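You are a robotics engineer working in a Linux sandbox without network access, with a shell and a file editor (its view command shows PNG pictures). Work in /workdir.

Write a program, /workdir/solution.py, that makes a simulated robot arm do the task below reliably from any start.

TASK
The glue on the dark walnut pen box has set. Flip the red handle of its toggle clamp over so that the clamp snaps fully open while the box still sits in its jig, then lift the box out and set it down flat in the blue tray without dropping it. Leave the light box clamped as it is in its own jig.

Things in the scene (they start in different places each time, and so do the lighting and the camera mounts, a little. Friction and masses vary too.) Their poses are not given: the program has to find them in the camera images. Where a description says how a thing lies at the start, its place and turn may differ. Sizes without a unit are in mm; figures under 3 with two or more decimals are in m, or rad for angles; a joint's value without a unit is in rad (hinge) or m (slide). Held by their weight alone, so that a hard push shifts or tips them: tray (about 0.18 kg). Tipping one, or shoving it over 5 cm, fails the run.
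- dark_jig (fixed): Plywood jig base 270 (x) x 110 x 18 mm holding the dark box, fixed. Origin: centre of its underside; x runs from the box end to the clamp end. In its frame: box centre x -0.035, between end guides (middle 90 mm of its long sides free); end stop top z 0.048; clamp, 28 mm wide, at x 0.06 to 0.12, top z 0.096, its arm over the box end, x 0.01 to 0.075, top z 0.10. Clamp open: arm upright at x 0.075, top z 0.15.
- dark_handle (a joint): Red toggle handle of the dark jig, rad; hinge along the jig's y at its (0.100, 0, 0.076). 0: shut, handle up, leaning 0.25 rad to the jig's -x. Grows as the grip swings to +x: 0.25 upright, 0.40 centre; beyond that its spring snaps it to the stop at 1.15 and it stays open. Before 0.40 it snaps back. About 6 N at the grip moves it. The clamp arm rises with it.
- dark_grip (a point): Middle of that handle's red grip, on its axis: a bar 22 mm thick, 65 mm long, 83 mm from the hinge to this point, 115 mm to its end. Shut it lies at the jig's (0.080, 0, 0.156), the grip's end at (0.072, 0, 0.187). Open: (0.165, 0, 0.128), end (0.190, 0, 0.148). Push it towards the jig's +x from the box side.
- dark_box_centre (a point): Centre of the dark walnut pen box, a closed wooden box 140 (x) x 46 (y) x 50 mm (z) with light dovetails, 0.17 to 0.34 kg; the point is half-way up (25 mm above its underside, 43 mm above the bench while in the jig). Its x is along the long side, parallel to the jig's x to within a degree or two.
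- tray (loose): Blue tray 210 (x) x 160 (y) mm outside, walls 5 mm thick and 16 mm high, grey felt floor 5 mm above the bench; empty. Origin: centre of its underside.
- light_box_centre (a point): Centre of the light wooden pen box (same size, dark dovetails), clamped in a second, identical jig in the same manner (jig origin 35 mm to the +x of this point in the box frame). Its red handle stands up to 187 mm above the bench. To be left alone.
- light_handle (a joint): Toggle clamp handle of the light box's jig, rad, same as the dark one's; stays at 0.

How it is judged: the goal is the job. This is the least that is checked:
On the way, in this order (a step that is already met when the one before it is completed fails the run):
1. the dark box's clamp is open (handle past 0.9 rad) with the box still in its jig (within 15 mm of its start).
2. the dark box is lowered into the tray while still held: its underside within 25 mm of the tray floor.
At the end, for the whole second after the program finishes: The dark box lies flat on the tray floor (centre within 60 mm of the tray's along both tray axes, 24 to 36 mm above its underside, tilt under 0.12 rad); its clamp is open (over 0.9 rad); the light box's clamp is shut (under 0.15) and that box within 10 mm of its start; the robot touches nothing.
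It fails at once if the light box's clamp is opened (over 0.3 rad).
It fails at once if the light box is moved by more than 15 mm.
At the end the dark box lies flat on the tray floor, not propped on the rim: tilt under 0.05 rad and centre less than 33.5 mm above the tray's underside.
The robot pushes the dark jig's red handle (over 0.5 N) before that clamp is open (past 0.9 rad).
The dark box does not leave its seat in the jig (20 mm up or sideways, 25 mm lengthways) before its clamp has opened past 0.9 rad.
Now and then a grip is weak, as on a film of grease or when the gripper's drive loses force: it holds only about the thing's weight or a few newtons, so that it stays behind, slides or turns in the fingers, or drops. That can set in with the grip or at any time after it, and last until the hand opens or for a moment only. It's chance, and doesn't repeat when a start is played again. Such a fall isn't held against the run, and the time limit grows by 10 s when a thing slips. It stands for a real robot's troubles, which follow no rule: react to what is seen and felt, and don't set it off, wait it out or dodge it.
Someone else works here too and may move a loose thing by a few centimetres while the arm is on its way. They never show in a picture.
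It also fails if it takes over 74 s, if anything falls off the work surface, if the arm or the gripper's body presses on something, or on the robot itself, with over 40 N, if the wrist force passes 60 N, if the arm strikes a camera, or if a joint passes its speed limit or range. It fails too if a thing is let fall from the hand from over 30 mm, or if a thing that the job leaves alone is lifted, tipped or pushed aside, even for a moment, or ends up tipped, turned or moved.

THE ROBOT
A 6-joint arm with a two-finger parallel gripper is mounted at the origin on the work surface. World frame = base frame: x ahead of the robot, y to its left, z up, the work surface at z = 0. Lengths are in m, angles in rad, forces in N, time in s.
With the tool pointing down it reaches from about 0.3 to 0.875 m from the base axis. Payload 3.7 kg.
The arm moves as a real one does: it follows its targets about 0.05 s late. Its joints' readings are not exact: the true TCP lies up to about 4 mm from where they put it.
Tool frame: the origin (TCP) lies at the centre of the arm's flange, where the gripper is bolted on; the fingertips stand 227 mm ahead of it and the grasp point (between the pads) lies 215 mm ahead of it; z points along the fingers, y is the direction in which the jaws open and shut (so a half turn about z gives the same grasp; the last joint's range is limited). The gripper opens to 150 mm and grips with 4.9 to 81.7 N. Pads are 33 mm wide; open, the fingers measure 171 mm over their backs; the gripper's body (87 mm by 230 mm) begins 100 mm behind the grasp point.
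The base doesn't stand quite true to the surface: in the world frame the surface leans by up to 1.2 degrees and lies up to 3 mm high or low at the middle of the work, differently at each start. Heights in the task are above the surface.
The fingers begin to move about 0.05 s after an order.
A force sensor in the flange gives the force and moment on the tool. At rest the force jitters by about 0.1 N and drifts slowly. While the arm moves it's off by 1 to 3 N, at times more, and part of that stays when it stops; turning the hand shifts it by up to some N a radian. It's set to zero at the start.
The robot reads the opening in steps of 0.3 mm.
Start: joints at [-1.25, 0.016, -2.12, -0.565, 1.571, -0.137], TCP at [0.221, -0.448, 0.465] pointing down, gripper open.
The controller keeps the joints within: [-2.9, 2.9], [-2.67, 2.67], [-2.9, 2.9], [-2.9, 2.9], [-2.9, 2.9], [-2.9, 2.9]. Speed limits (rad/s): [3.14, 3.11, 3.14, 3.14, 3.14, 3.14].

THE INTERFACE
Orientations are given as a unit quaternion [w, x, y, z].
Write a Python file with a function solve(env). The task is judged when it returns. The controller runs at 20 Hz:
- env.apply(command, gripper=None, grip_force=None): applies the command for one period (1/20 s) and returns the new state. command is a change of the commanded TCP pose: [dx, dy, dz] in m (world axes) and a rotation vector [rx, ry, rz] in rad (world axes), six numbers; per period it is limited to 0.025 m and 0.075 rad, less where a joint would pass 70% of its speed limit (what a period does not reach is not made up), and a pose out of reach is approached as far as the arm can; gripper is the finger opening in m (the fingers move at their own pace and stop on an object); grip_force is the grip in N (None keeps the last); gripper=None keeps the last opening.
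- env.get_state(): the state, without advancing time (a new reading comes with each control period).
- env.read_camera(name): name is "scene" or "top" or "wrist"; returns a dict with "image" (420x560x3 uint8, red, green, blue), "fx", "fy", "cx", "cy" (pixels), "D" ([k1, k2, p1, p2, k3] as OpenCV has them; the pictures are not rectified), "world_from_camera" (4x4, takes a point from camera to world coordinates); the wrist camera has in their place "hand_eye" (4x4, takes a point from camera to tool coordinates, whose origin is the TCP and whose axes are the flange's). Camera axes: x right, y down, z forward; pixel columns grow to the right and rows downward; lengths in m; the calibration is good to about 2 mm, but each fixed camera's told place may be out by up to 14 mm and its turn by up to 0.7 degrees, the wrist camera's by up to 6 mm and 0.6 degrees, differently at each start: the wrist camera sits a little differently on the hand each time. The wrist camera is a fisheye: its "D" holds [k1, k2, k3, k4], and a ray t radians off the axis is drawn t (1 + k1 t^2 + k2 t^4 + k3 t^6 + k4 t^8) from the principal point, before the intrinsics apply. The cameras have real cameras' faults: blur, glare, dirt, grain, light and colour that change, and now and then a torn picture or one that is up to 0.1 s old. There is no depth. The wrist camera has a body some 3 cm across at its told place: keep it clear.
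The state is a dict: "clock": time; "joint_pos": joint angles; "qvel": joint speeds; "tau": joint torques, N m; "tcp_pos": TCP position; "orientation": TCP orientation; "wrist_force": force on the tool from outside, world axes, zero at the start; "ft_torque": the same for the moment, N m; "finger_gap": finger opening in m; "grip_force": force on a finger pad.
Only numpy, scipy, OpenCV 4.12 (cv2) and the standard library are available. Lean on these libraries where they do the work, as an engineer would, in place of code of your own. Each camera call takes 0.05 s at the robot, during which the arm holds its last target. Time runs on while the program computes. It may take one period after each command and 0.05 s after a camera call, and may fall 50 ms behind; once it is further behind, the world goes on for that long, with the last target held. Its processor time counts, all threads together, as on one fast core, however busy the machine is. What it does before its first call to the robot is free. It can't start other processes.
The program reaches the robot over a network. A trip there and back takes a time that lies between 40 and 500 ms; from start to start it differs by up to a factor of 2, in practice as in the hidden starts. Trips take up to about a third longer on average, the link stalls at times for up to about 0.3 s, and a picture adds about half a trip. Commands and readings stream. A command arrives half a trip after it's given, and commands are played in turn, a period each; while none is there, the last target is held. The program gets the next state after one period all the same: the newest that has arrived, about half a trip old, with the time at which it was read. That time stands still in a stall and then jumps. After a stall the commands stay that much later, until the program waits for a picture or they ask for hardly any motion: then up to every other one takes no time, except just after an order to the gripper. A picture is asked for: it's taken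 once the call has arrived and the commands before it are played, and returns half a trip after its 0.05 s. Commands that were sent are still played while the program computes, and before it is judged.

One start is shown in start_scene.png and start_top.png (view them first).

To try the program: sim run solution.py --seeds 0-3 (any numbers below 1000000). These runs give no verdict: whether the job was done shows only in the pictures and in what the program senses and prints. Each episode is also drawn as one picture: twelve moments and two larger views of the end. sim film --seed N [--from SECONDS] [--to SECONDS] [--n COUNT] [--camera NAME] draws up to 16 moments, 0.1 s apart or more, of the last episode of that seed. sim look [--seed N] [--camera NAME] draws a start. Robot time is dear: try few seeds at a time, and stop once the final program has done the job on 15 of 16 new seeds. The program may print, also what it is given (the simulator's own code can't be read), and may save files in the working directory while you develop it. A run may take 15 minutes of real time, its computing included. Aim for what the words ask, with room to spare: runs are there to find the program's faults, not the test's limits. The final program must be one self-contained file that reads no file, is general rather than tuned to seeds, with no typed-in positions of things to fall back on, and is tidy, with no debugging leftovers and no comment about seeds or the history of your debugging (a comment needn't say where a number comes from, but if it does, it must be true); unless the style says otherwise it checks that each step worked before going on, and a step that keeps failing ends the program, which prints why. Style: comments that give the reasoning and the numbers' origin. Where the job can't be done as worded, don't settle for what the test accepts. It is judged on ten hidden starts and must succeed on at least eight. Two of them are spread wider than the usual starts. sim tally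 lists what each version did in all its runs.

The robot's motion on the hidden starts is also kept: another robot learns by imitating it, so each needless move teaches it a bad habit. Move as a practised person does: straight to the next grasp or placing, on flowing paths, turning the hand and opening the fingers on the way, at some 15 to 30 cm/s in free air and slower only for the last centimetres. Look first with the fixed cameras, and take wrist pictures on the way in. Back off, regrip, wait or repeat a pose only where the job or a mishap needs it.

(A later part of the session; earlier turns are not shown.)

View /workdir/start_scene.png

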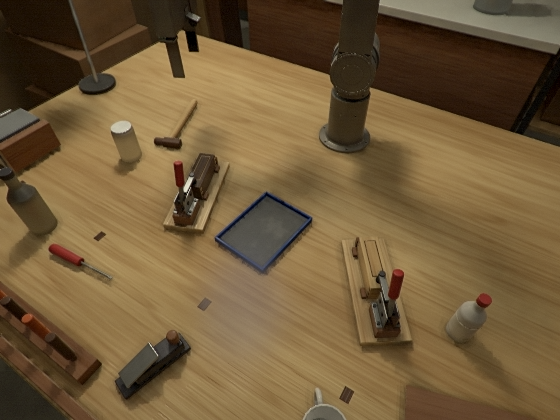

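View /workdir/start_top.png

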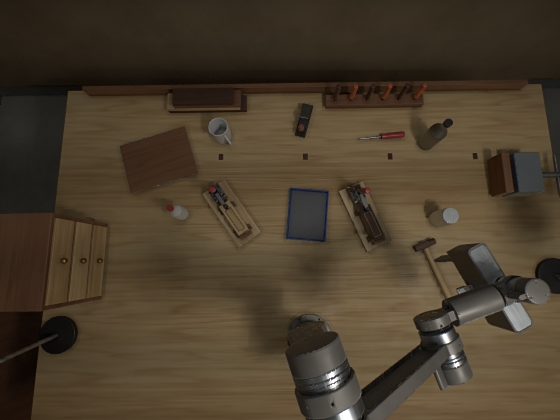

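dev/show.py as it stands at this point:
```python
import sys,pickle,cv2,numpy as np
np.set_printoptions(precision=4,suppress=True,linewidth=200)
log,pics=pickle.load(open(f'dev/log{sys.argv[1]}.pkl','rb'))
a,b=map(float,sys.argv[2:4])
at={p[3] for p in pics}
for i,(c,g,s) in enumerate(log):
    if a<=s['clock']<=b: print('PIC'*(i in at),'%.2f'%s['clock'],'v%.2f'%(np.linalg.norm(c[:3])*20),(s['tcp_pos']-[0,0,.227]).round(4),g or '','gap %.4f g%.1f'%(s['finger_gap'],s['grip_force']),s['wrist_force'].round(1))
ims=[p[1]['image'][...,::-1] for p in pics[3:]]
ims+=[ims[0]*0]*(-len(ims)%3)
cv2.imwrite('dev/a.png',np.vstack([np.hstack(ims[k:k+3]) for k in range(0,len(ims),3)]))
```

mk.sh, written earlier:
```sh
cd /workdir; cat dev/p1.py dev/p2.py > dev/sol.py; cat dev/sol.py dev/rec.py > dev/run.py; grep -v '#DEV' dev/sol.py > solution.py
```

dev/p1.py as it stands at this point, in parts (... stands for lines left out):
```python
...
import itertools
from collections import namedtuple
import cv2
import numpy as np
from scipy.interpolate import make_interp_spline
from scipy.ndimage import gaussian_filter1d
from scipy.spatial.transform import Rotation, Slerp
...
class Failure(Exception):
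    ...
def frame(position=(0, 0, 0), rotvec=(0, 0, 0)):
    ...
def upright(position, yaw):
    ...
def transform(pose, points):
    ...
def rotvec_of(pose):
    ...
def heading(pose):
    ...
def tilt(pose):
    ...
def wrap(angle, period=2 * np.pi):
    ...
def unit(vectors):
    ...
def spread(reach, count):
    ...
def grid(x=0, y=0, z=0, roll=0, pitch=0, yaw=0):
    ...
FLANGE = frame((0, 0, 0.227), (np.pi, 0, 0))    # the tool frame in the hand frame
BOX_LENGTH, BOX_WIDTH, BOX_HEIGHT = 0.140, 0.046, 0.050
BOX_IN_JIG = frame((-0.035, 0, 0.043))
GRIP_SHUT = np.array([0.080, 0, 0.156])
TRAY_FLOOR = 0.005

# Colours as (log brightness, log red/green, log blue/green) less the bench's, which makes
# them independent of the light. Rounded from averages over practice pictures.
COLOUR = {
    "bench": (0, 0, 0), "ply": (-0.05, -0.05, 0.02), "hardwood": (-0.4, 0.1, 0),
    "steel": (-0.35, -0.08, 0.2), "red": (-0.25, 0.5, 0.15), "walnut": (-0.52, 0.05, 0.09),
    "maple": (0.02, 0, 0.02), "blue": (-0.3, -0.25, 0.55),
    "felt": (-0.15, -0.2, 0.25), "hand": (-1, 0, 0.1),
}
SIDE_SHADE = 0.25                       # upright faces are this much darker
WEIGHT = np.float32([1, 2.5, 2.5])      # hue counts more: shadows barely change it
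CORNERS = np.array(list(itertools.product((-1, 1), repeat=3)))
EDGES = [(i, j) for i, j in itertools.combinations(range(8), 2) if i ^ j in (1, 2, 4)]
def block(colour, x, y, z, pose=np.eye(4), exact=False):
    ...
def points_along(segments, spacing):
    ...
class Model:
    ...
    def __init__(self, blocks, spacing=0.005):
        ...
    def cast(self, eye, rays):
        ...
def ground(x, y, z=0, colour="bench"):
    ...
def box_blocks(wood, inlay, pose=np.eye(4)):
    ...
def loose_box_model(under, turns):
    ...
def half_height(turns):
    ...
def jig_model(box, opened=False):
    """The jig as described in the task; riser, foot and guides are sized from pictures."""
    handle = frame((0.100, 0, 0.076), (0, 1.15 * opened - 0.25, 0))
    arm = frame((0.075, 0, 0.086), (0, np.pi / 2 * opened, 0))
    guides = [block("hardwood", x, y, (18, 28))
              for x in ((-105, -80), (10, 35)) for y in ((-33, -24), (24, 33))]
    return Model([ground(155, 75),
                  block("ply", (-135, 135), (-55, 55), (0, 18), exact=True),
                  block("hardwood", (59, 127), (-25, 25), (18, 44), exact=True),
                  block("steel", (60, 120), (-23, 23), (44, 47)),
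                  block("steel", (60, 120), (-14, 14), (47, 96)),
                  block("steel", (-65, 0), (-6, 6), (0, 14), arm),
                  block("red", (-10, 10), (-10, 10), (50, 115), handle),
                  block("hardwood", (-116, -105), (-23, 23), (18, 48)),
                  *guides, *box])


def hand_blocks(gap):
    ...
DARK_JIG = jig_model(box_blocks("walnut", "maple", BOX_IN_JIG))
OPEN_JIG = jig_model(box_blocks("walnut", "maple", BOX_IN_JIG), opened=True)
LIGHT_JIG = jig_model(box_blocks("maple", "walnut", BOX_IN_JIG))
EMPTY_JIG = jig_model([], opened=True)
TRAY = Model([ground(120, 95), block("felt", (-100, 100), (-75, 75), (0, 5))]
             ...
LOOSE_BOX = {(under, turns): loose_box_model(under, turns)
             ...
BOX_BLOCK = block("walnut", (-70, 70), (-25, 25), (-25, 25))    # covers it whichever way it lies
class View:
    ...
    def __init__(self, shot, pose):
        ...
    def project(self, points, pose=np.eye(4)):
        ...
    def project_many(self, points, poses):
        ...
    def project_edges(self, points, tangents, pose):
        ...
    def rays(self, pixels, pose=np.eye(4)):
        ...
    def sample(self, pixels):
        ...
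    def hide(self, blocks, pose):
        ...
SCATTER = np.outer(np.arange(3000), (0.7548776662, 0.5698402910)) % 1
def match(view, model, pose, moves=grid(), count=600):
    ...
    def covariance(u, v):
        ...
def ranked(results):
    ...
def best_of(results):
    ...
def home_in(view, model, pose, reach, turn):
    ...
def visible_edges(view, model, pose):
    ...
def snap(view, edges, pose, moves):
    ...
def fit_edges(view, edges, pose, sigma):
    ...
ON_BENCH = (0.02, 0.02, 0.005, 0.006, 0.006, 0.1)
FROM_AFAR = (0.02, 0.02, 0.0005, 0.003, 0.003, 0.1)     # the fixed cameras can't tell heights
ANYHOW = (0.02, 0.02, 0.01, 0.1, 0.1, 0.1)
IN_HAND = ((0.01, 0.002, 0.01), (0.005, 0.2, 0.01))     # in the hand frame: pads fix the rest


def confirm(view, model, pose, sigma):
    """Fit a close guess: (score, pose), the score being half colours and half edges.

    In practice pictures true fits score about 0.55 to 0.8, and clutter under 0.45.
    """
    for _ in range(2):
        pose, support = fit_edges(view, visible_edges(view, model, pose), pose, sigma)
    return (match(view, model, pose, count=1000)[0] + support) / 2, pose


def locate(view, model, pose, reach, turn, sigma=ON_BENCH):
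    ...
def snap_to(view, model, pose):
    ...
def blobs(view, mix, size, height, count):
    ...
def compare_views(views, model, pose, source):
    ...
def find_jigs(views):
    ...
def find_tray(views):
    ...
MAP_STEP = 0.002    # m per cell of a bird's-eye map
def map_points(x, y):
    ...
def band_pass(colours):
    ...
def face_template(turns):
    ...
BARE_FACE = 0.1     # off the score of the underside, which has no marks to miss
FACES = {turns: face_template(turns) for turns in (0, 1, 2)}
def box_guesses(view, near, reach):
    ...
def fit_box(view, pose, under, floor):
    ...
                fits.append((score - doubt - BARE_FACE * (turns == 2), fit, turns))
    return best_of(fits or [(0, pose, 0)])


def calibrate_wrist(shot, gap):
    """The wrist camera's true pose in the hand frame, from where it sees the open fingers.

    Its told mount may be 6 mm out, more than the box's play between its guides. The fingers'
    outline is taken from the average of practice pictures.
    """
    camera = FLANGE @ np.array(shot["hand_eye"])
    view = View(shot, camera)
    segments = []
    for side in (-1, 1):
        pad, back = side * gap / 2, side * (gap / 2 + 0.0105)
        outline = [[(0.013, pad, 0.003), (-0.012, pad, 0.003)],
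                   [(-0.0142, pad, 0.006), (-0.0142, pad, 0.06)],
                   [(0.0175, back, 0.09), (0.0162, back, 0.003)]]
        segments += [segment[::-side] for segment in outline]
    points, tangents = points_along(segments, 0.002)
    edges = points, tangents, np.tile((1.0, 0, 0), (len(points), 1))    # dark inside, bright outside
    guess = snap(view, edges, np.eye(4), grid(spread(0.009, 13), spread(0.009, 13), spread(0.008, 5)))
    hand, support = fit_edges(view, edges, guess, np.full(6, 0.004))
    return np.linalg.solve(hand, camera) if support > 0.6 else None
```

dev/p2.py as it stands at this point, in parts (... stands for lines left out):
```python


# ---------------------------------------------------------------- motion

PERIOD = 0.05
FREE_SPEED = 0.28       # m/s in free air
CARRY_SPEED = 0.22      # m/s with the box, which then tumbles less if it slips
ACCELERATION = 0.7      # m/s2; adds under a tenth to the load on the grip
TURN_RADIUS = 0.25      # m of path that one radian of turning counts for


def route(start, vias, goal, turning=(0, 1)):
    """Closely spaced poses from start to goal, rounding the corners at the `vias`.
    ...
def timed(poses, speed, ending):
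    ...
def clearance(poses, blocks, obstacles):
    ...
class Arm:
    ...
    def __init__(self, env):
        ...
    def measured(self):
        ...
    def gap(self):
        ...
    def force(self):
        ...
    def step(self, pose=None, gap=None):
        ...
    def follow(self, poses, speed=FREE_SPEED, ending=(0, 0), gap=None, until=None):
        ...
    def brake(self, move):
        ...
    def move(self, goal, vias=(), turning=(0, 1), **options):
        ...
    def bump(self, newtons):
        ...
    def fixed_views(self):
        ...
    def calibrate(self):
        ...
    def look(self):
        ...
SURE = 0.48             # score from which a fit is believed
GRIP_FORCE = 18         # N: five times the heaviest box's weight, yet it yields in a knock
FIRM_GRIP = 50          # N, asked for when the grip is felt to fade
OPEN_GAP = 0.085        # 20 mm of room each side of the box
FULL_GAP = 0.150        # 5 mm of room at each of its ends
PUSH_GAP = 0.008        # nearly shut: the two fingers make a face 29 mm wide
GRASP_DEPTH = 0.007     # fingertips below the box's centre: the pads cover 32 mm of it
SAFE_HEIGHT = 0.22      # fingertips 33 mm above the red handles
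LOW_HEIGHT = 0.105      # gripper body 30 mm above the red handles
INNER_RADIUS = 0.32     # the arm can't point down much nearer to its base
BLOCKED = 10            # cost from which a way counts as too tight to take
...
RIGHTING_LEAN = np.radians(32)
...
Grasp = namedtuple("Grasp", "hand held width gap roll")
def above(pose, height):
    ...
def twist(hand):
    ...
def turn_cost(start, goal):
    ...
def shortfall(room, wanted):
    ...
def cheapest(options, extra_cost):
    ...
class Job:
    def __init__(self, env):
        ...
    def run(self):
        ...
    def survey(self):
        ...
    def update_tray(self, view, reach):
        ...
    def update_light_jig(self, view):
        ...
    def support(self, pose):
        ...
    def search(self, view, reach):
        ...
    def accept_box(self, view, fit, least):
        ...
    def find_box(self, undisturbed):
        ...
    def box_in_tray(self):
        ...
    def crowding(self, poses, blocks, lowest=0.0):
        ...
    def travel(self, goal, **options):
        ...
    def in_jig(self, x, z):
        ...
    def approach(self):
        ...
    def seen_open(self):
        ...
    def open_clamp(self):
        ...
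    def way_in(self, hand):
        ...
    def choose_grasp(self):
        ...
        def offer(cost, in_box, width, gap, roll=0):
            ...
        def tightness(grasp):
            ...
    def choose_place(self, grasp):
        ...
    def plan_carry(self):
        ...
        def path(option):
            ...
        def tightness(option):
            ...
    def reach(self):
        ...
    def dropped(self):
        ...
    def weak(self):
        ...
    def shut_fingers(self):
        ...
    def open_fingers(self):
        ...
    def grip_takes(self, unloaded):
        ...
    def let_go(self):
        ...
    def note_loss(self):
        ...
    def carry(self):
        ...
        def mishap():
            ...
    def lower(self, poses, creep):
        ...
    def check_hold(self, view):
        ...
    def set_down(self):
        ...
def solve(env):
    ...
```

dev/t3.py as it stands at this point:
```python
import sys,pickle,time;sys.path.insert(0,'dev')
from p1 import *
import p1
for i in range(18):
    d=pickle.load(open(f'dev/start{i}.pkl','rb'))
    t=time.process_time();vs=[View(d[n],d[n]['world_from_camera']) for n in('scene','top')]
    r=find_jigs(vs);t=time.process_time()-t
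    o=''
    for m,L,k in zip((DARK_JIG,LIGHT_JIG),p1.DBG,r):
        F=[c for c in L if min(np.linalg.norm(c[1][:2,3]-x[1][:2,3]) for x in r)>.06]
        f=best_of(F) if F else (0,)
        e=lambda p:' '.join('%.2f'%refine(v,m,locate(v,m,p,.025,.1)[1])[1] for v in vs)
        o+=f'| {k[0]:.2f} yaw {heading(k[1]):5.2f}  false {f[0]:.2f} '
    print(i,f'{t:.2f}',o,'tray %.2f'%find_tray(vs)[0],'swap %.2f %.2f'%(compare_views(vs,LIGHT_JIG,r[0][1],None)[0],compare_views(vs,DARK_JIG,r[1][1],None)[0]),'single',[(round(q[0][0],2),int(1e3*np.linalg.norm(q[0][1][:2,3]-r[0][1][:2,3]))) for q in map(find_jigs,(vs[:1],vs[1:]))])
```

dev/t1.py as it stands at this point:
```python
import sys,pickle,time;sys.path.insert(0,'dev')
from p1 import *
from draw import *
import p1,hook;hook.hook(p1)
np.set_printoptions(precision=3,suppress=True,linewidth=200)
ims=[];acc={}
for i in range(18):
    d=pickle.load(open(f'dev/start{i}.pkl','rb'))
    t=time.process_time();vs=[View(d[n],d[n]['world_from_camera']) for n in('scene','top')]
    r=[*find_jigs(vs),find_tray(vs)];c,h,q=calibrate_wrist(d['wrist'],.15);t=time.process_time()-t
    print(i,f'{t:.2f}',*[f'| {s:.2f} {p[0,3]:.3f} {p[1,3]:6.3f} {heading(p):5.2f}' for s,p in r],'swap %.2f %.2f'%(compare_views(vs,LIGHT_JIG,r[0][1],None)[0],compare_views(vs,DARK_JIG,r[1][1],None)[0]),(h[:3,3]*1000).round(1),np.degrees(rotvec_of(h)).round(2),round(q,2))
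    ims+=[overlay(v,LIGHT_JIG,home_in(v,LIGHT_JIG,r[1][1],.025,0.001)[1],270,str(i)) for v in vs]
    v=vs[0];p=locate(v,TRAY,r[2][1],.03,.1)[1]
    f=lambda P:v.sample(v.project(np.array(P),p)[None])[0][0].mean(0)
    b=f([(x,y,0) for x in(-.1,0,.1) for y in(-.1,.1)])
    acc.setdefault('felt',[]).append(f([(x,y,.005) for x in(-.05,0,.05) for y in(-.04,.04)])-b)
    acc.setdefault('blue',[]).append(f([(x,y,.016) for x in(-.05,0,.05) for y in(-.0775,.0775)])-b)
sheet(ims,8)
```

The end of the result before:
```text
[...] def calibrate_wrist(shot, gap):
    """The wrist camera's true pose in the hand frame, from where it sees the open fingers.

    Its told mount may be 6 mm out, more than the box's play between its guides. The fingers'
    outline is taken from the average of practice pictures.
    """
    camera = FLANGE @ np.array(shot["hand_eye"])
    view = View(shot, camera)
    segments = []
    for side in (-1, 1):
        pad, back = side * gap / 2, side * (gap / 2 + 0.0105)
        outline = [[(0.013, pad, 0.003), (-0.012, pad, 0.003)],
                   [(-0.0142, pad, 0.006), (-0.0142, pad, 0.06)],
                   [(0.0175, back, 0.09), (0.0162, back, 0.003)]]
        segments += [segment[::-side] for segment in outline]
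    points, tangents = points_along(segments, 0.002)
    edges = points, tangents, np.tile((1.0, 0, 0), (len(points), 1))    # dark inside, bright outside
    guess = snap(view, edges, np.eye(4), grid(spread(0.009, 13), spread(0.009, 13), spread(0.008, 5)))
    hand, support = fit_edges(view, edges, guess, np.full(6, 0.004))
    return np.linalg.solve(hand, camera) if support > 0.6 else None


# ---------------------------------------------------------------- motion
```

```bash
cd /workdir; python3 - <<'E'
s=open('dev/p1.py').read()
def rep(a,b):
    global s
    assert a in s,a
    s=s.replace(a,b)
rep("# them independent of the light. Rounded from averages over practice pictures.","# them largely independent of the light. Set by hand, close to averages over practice\n# pictures; the hand's is a placeholder, as it's only ever masked out.")
rep("riser, foot and guides are sized from pictures","the sizes it doesn't give are estimated from pictures")
rep("about 0.55 to 0.8,","about 0.55 to 0.9,")
rep("""    Its told mount may be 6 mm out, more than the box's play between its guides. The fingers'
    outline is taken from the average of practice pictures.""","""    Its told mount may be 6 mm out, which would have one finger shove the box against its
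    guides. The fingers' outline is taken from the average of practice pictures. Returns None
    if they don't show.""")
open('dev/p1.py','w').write(s)
s=open('dev/p2.py').read()
rep("# m/s with the box, which then tumbles less if it slips","# m/s with the box: less speed to tumble with, should it slip")
open('dev/p2.py','w').write(s)
E
sh dev/mk.sh; cat > dev/t8.py <<'E'
exec(open('dev/lg.py').read())
for i in range(18):
    d=pickle.load(open(f'dev/start{i}.pkl','rb'));vs=[View(d[n],d[n]['world_from_camera']) for n in('scene','top')]
    r=[*find_jigs(vs),find_tray(vs)];c=calibrate_wrist(d['wrist'],.15)
    print(i,*[f'| {s:.2f} {p[0,3]:.3f} {p[1,3]:6.3f} {heading(p):5.2f}' for s,p in r],None if c is None else ((c-FLANGE@d['wrist']['hand_eye'])[:3,3]*1e3).round(1))
E
OMP_NUM_THREADS=1 OPENBLAS_NUM_THREADS=1 python3 dev/t8.py
cat > dev/inj2.py <<'E'

_step=Arm.step; _carry=Job.carry; S={'armed':True,'on':False}
def carry(self):
    if S['armed']:
        S['armed']=False; S['z']=self.arm.target[2,3]; S['mode']=MODES[int(abs(self.jig[1,3])*1e5)%len(MODES)]; S['on']=True; print('INJECT weak',S['mode'])
    return _carry(self)
def step(self,pose=None,gap=None):
    if S['on'] and self.target[2,3]-S['z']>=S['mode']: self.grip=5; S['on']=False
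    _step(self,pose,gap)
Job.carry=carry; Arm.step=step
E
for m in "18 -1" "19 0.001" "20 0.055"; do set -- $m; (cat dev/run.py; echo "MODES=[$2]"; cat dev/inj2.py) > dev/runi.py; sim run dev/runi.py --seeds $1 | grep -v -E "survey|^    (open|tray|jig|  fits|place)|drawn"; done
```

```text
0 | 0.68 0.521  0.082  0.79 | 0.69 0.399  0.309 -0.09 | 0.72 0.579 -0.164  0.02 [ 2.1 -3.3 -0.3]
1 | 0.66 0.586  0.150 -0.65 | 0.64 0.458 -0.093 -0.18 | 0.80 0.429 -0.350 -0.20 [ 3.1  2.4 -1. ]
2 | 0.66 0.469 -0.308 -0.64 | 0.70 0.614  0.094 -0.22 | 0.65 0.375  0.303 -0.14 [4.3 1.3 1.3]
3 | 0.66 0.346  0.359 -0.16 | 0.66 0.501 -0.125 -0.07 | 0.78 0.570  0.108 -0.10 [-4.3  1.6  3.3]
4 | 0.67 0.471 -0.275 -0.46 | 0.66 0.471  0.051 -0.44 | 0.75 0.634  0.223 -0.01 [-1.5  0.8  5.2]
5 | 0.72 0.468 -0.086  0.02 | 0.71 0.450  0.148 -0.10 | 0.62 0.484 -0.282  0.01 [-0.4  0.6 -1.8]
6 | 0.67 0.510 -0.303 -0.44 | 0.69 0.456  0.158  0.18 | 0.79 0.573 -0.014 -0.09 [ 0.2  2.5 -3.8]
7 | 0.72 0.499  0.276  0.05 | 0.73 0.398  0.073  0.14 | 0.75 0.578 -0.328 -0.11 [ 1.3 -1.7 -0.6]
8 | 0.71 0.463  0.197 -0.40 | 0.77 0.528 -0.054 -0.24 | 0.67 0.538 -0.293 -0.08 [-0.1 -0.8 -0.6]
9 | 0.55 0.494  0.314  0.32 | 0.75 0.439  0.088  0.53 | 0.74 0.604 -0.308 -0.17 [ 0.1  3.  -1.4]
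10 | 0.72 0.442  0.256 -0.04 | 0.71 0.534 -0.102 -0.18 | 0.65 0.547 -0.317 -0.06 [ 3.2 -3.   3.3]
11 | 0.71 0.438  0.353  0.04 | 0.62 0.478  0.040 -0.05 | 0.79 0.578 -0.271  0.00 [-1.8 -0.2 -3.2]
12 | 0.70 0.483  0.327 -0.03 | 0.64 0.548  0.103 -0.50 | 0.81 0.635 -0.132  0.12 [ 0.2  3.6 -2.4]
13 | 0.59 0.488 -0.293 -0.48 | 0.61 0.422  0.127 -0.07 | 0.75 0.522 -0.063  0.01 [4.6 2.3 2.5]
14 | 0.65 0.520  0.008 -0.18 | 0.67 0.382  0.272  0.10 | 0.75 0.584 -0.274  0.12 [ 2.5  1.8 -0.6]
15 | 0.67 0.532  0.329  0.09 | 0.64 0.500  0.008  0.27 | 0.74 0.624 -0.184  0.08 [ 3.  -0.6 -2.6]
16 | 0.72 0.540 -0.244 -0.45 | 0.64 0.519  0.307  0.09 | 0.75 0.506  0.012  0.05 [-3.4 -0.6 -3.5]
17 | 0.63 0.547 -0.115 -0.20 | 0.68 0.424  0.266  0.30 | 0.69 0.592  0.106  0.14 [-1.1 -4.9 -3.3]
seed 18: ran (16.93 s, 1.58 s of it while the program computed)
  peaks (forces smoothed over 0.04 s; joint_speed as a share of its limit): {'wrist_N': 12.55, 'joint_speed': 0.36}; upsets: ['tray was moved 35 mm at 11.7 s']
  printed:
    grasp cost 0.108 (0.046, 0.085, 0) [ 0.     0.    -0.007]
    INJECT weak -1
    the grip is weak: gripping again
    hold 0.80 [-0.0012 -0.0001 -0.0004] [ 0.0006  0.0384 -0.0027]
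    touch 0.0007378582907222242
    box 0.88 [0.6749 0.2521 0.0354] [ 0.0002 -0.0067 -0.0658] 0
    done: the box lies flat in the tray
    log 64248
1 run
seed 19: ran (18.5 s, 1.62 s of it while the program computed)
  peaks (forces smoothed over 0.04 s; joint_speed as a share of its limit): {'wrist_N': 34.46, 'joint_speed': 0.44}
  printed:
    grasp cost 0.083 (0.046, 0.085, 0) [ 0.     0.    -0.007]
    INJECT weak 0.001
    the box isn't coming up properly: putting it back to grip it anew
    box 0.76 [0.4381 0.017  0.0391] [ 0.0013 -0.0068 -0.2665] 0
    the box doesn't lie lid up in the tray yet: picking it up again
    grasp cost 0.077 (0.046, 0.085, 0) [ 0.     0.    -0.007]
    hold 0.79 [-0.0003 -0.0006  0.0036] [ 0.0001 -0.001  -0.0009]
    touch -0.0005087272628319798
    box 0.87 [ 0.3816 -0.2053  0.0226] [ 0.0003 -0.0066 -0.0331] 0
    done: the box lies flat in the tray
    log 54685
1 run
seed 20: ran (14.8 s, 1.54 s of it while the program computed)
  peaks (forces smoothed over 0.04 s; joint_speed as a share of its limit): {'wrist_N': 24.67, 'joint_speed': 0.26}; upsets: ['tray was moved 26 mm at 9.1 s']
  printed:
    grasp cost 0.108 (0.046, 0.085, 0) [ 0.     0.    -0.007]
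    INJECT weak 0.055
    hold 0.71 [0.0002 0.0004 0.0034] [-0.      0.0257  0.0002]
    touch -0.0007387621149300494
    box 0.82 [0.5888 0.0297 0.0309] [ 0.0003 -0.0055 -0.0888] 0
    done: the box lies flat in the tray
    log 57400
1 run
```

```bash
cd /workdir; python3 dev/show.py 54685 0 30 | awk '{f=$0; sub(/.*\[/,"",f); sub(/\]/,"",f); n=split(f,a," "); if (a[1]^2+a[2]^2+a[3]^2>300) print}'; grep -c DEV solution.py; sim run solution.py --seeds 1000-1015
```

```text
 15.73 v0.02 [ 0.3816 -0.2051  0.0165]  gap 0.0461 g18.0 [-6.4  3.2 18.9]
 15.78 v0.09 [ 0.3817 -0.2052  0.0165]  gap 0.0461 g18.0 [-8.1  4.  25.6]
 15.83 v0.00 [ 0.3818 -0.2053  0.0164] 0.085 gap 0.0461 g18.0 [-9.3  5.3 32.3]
 15.88 v0.00 [ 0.3819 -0.2054  0.0162]  gap 0.0461 g18.0 [-2.9  1.2 24.1]
0
seed 1000: ran (15.78 s, 1.45 s of it while the program computed)
  peaks (forces smoothed over 0.04 s; joint_speed as a share of its limit): {'wrist_N': 18.83, 'joint_speed': 0.31}; upsets: ['tray was moved 30 mm at 10.0 s']
  printed:
    done: the box lies flat in the tray
seed 1001: ran (14.58 s, 1.57 s of it while the program computed)
  peaks (forces smoothed over 0.04 s; joint_speed as a share of its limit): {'wrist_N': 18.92, 'joint_speed': 0.33}; upsets: ['tray was moved 31 mm at 9.5 s']
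  printed:
    done: the box lies flat in the tray
seed 1002: ran (14.65 s, 1.52 s of it while the program computed)
  peaks (forces smoothed over 0.04 s; joint_speed as a share of its limit): {'wrist_N': 20.22, 'joint_speed': 0.33}
  printed:
    done: the box lies flat in the tray
seed 1003: ran (14.63 s, 1.52 s of it while the program computed)
  peaks (forces smoothed over 0.04 s; joint_speed as a share of its limit): {'wrist_N': 22.45, 'joint_speed': 0.38}; upsets: ['tray was moved 34 mm at 9.2 s']
  printed:
    done: the box lies flat in the tray
seed 1004: ran (15.62 s, 1.54 s of it while the program computed)
  peaks (forces smoothed over 0.04 s; joint_speed as a share of its limit): {'wrist_N': 32.2, 'joint_speed': 0.44}; upsets: ['tray was moved 32 mm at 8.6 s']
  printed:
    the fingers don't show in the wrist picture: using the camera's told mount
    done: the box lies flat in the tray
seed 1005: ran (16.6 s, 1.53 s of it while the program computed)
  peaks (forces smoothed over 0.04 s; joint_speed as a share of its limit): {'wrist_N': 29.33, 'joint_speed': 0.32}
  printed:
    done: the box lies flat in the tray
seed 1006: ran (15.85 s, 1.55 s of it while the program computed)
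  peaks (forces smoothed over 0.04 s; joint_speed as a share of its limit): {'wrist_N': 14.8, 'joint_speed': 0.3}; upsets: ['tray was moved 27 mm at 10.3 s']
  printed:
    done: the box lies flat in the tray
seed 1007: ran (13.87 s, 1.52 s of it while the program computed)
  peaks (forces smoothed over 0.04 s; joint_speed as a share of its limit): {'wrist_N': 34.85, 'joint_speed': 0.42}; upsets: ['tray was moved 19 mm at 4.2 s']
  printed:
    done: the box lies flat in the tray
seed 1008: ran (15.02 s, 1.52 s of it while the program computed)
  peaks (forces smoothed over 0.04 s; joint_speed as a share of its limit): {'wrist_N': 18.52, 'joint_speed': 0.45}; upsets: ['tray was moved 19 mm at 9.6 s']
  printed:
    done: the box lies flat in the tray
seed 1009: ran (15.24 s, 1.55 s of it while the program computed)
  peaks (forces smoothed over 0.04 s; joint_speed as a share of its limit): {'wrist_N': 25.19, 'joint_speed': 0.41}; upsets: ['tray was moved 32 mm at 9.9 s']
  printed:
    done: the box lies flat in the tray
seed 1010: ran (16.04 s, 1.56 s of it while the program computed)
  peaks (forces smoothed over 0.04 s; joint_speed as a share of its limit): {'wrist_N': 20.33, 'joint_speed': 0.33}
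  printed:
    done: the box lies flat in the tray
seed 1011: ran (14.49 s, 1.55 s of it while the program computed)
  peaks (forces smoothed over 0.04 s; joint_speed as a share of its limit): {'wrist_N': 25.54, 'joint_speed': 0.44}; upsets: ['tray was moved 32 mm at 9.1 s']
  printed:
    done: the box lies flat in the tray
seed 1012: ran (14.77 s, 1.46 s of it while the program computed)
  peaks (forces smoothed over 0.04 s; joint_speed as a share of its limit): {'wrist_N': 17.79, 'joint_speed': 0.38}
  printed:
    done: the box lies flat in the tray
seed 1013: ran (14.62 s, 1.54 s of it while the program computed)
  peaks (forces smoothed over 0.04 s; joint_speed as a share of its limit): {'wrist_N': 11.98, 'joint_speed': 0.3}; upsets: ['tray was moved 30 mm at 9.4 s']
  printed:
    done: the box lies flat in the tray
seed 1014: ran (13.94 s, 1.53 s of it while the program computed)
  peaks (forces smoothed over 0.04 s; joint_speed as a share of its limit): {'wrist_N': 31.63, 'joint_speed': 0.44}
  printed:
    done: the box lies flat in the tray
seed 1015: ran (14.01 s, 1.53 s of it while the program computed)
  peaks (forces smoothed over 0.04 s; joint_speed as a share of its limit): {'wrist_N': 24.69, 'joint_speed': 0.33}; upsets: ['tray was moved 29 mm at 8.6 s']
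  printed:
    done: the box lies flat in the tray
seed 1000 drawn, picture: /workdir/pics/film_64_1000.png
seed 1001 drawn, picture: /workdir/pics/film_64_1001.png
seed 1002 drawn, picture: /workdir/pics/film_64_1002.png
seed 1003 drawn, picture: /workdir/pics/film_64_1003.png
seed 1004 drawn, picture: /workdir/pics/film_64_1004.png
seed 1005 drawn, picture: /workdir/pics/film_64_1005.png
seed 1006 drawn, picture: /workdir/pics/film_64_1006.png
seed 1007 drawn, picture: /workdir/pics/film_64_1007.png
seed 1008 drawn, picture: /workdir/pics/film_64_1008.png
seed 1009 drawn, picture: /workdir/pics/film_64_1009.png
seed 1010 drawn, picture: /workdir/pics/film_64_1010.png
seed 1011 drawn, picture: /workdir/pics/film_64_1011.png
seed 1012 drawn, picture: /workdir/pics/film_64_1012.png
seed 1013 drawn, picture: /workdir/pics/film_64_1013.png
seed 1014 drawn, picture: /workdir/pics/film_64_1014.png
seed 1015 drawn, picture: /workdir/pics/film_64_1015.png
16 run
```

```bash
cd /workdir; python3 -c "
import cv2,numpy as np
ims=[]
for s in range(1000,1016):
    a=cv2.imread(f'pics/film_64_{s}.png'); im=np.hstack([a[450:675,900:1200],cv2.resize(a[755:980,150:450],(300,225))]); im=cv2.convertScaleAbs(im,alpha=min(2,120/im.mean())); cv2.putText(im,str(s),(250,20),0,.6,(255,255,255),2); ims.append(im)
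cv2.imwrite('dev/a.png',np.vstack([np.hstack(ims[k:k+3]+[ims[0]*0]*(3-len(ims[k:k+3]))) for k in range(0,16,3)]))
"; sim tally
```

View /workdir/dev/a.png

View /workdir/pics/film_64_1004.png

```text
version 1, dev/grab.py: 18 runs, on seeds 0-17; peak wrist force 0 N, highest fall 0 mm, largest shift of a thing to be left alone 0 mm
version 2, dev/ex1.py: 1 runs, on seeds 11; peak wrist force 1 N, highest fall 0 mm, largest shift of a thing to be left alone 0 mm
version 3, dev/run.py: 2 runs, on seeds 0-1; peak wrist force 28 N, highest fall 0 mm, largest shift of a thing to be left alone 0 mm
version 4, dev/run.py: 6 runs, on seeds 2-7; peak wrist force 26 N, highest fall 0 mm, largest shift of a thing to be left alone 0 mm
version 5, dev/runi.py: 6 runs, on seeds 8-13; peak wrist force 69 N, highest fall 129 mm, largest shift of a thing to be left alone 2 mm
version 6, dev/runi.py: 6 runs, on seeds 8-13; peak wrist force 23 N, highest fall 180 mm, largest shift of a thing to be left alone 0 mm
version 7, dev/runi.py: 6 runs, on seeds 12-17; peak wrist force 21 N, highest fall 194 mm, largest shift of a thing to be left alone 0 mm
version 8, dev/runi.py: 1 runs, on seeds 18; peak wrist force 13 N, highest fall 0 mm, largest shift of a thing to be left alone 0 mm
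version 9, dev/runi.py: 1 runs, on seeds 19; peak wrist force 34 N, highest fall 0 mm, largest shift of a thing to be left alone 0 mm
version 10, dev/runi.py: 1 runs, on seeds 20; peak wrist force 25 N, highest fall 0 mm, largest shift of a thing to be left alone 0 mm
version 11, solution.py as it stands: 16 runs, on seeds 1000-1015; peak wrist force 35 N, highest fall 0 mm, largest shift of a thing to be left alone 0 mm
```

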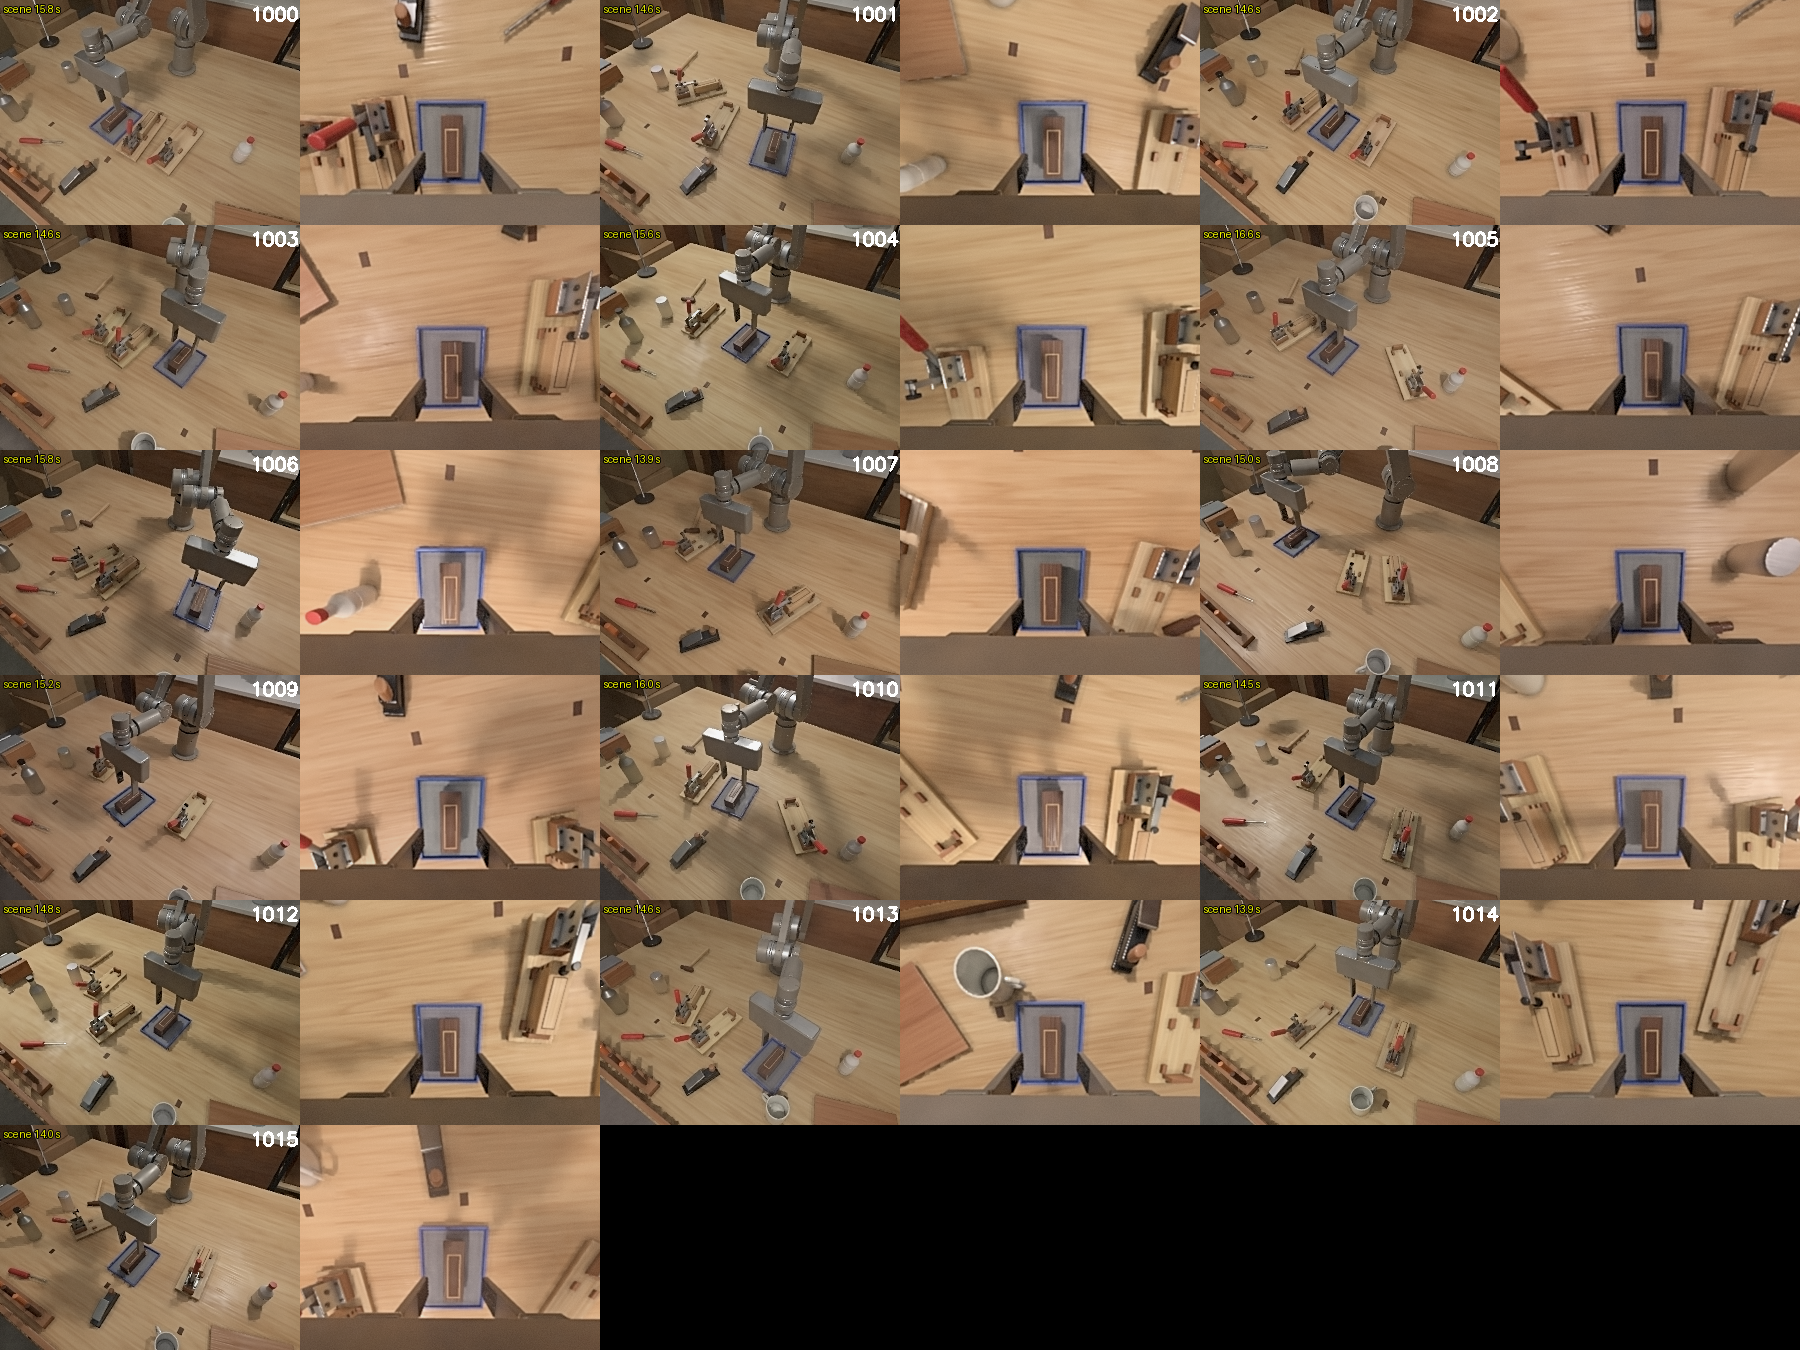

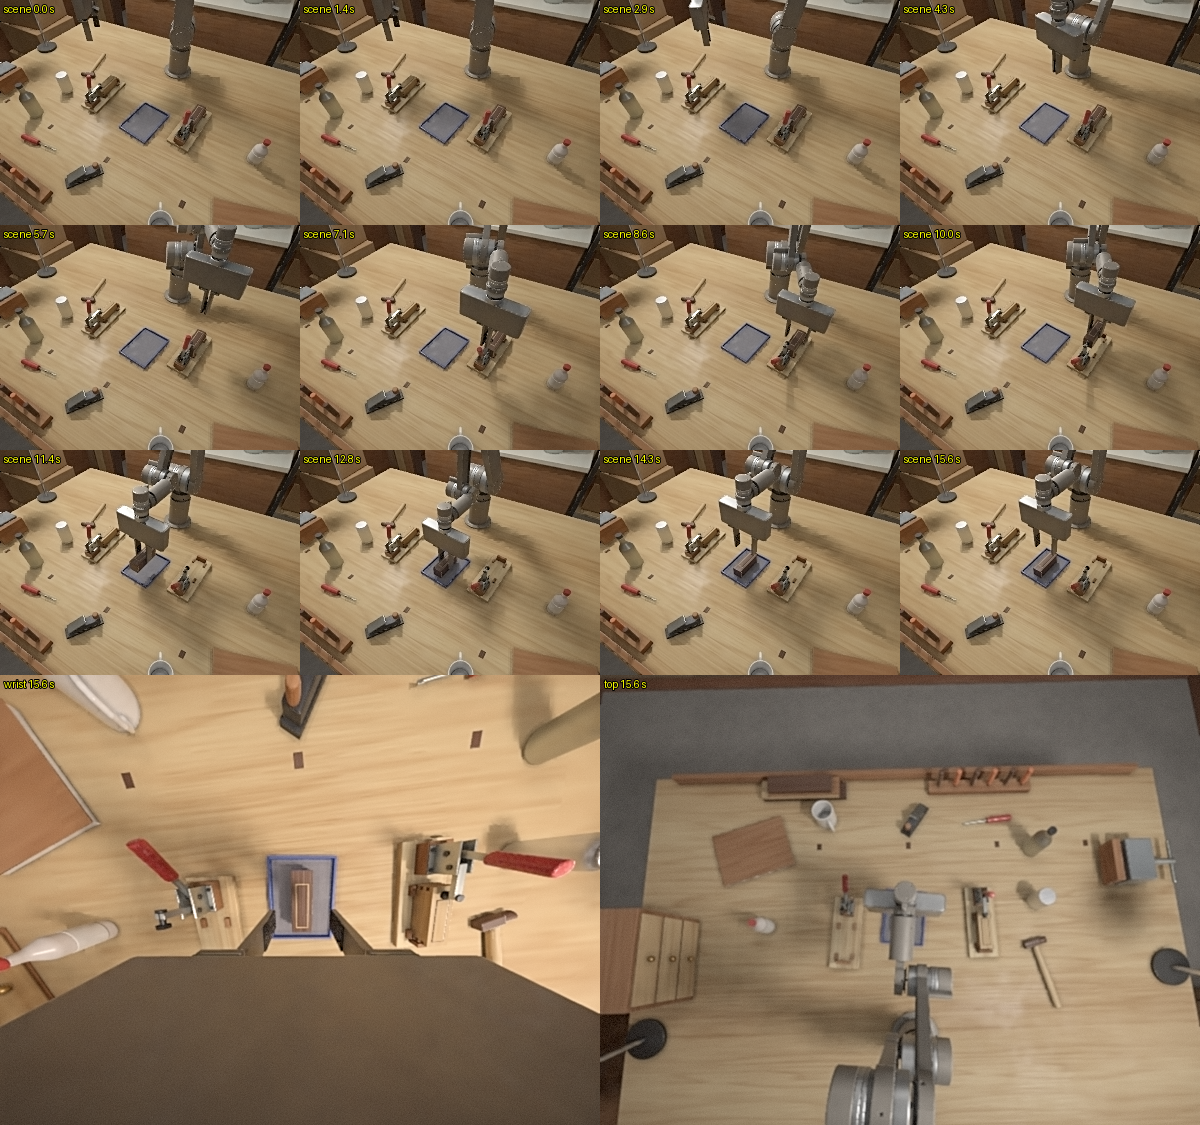

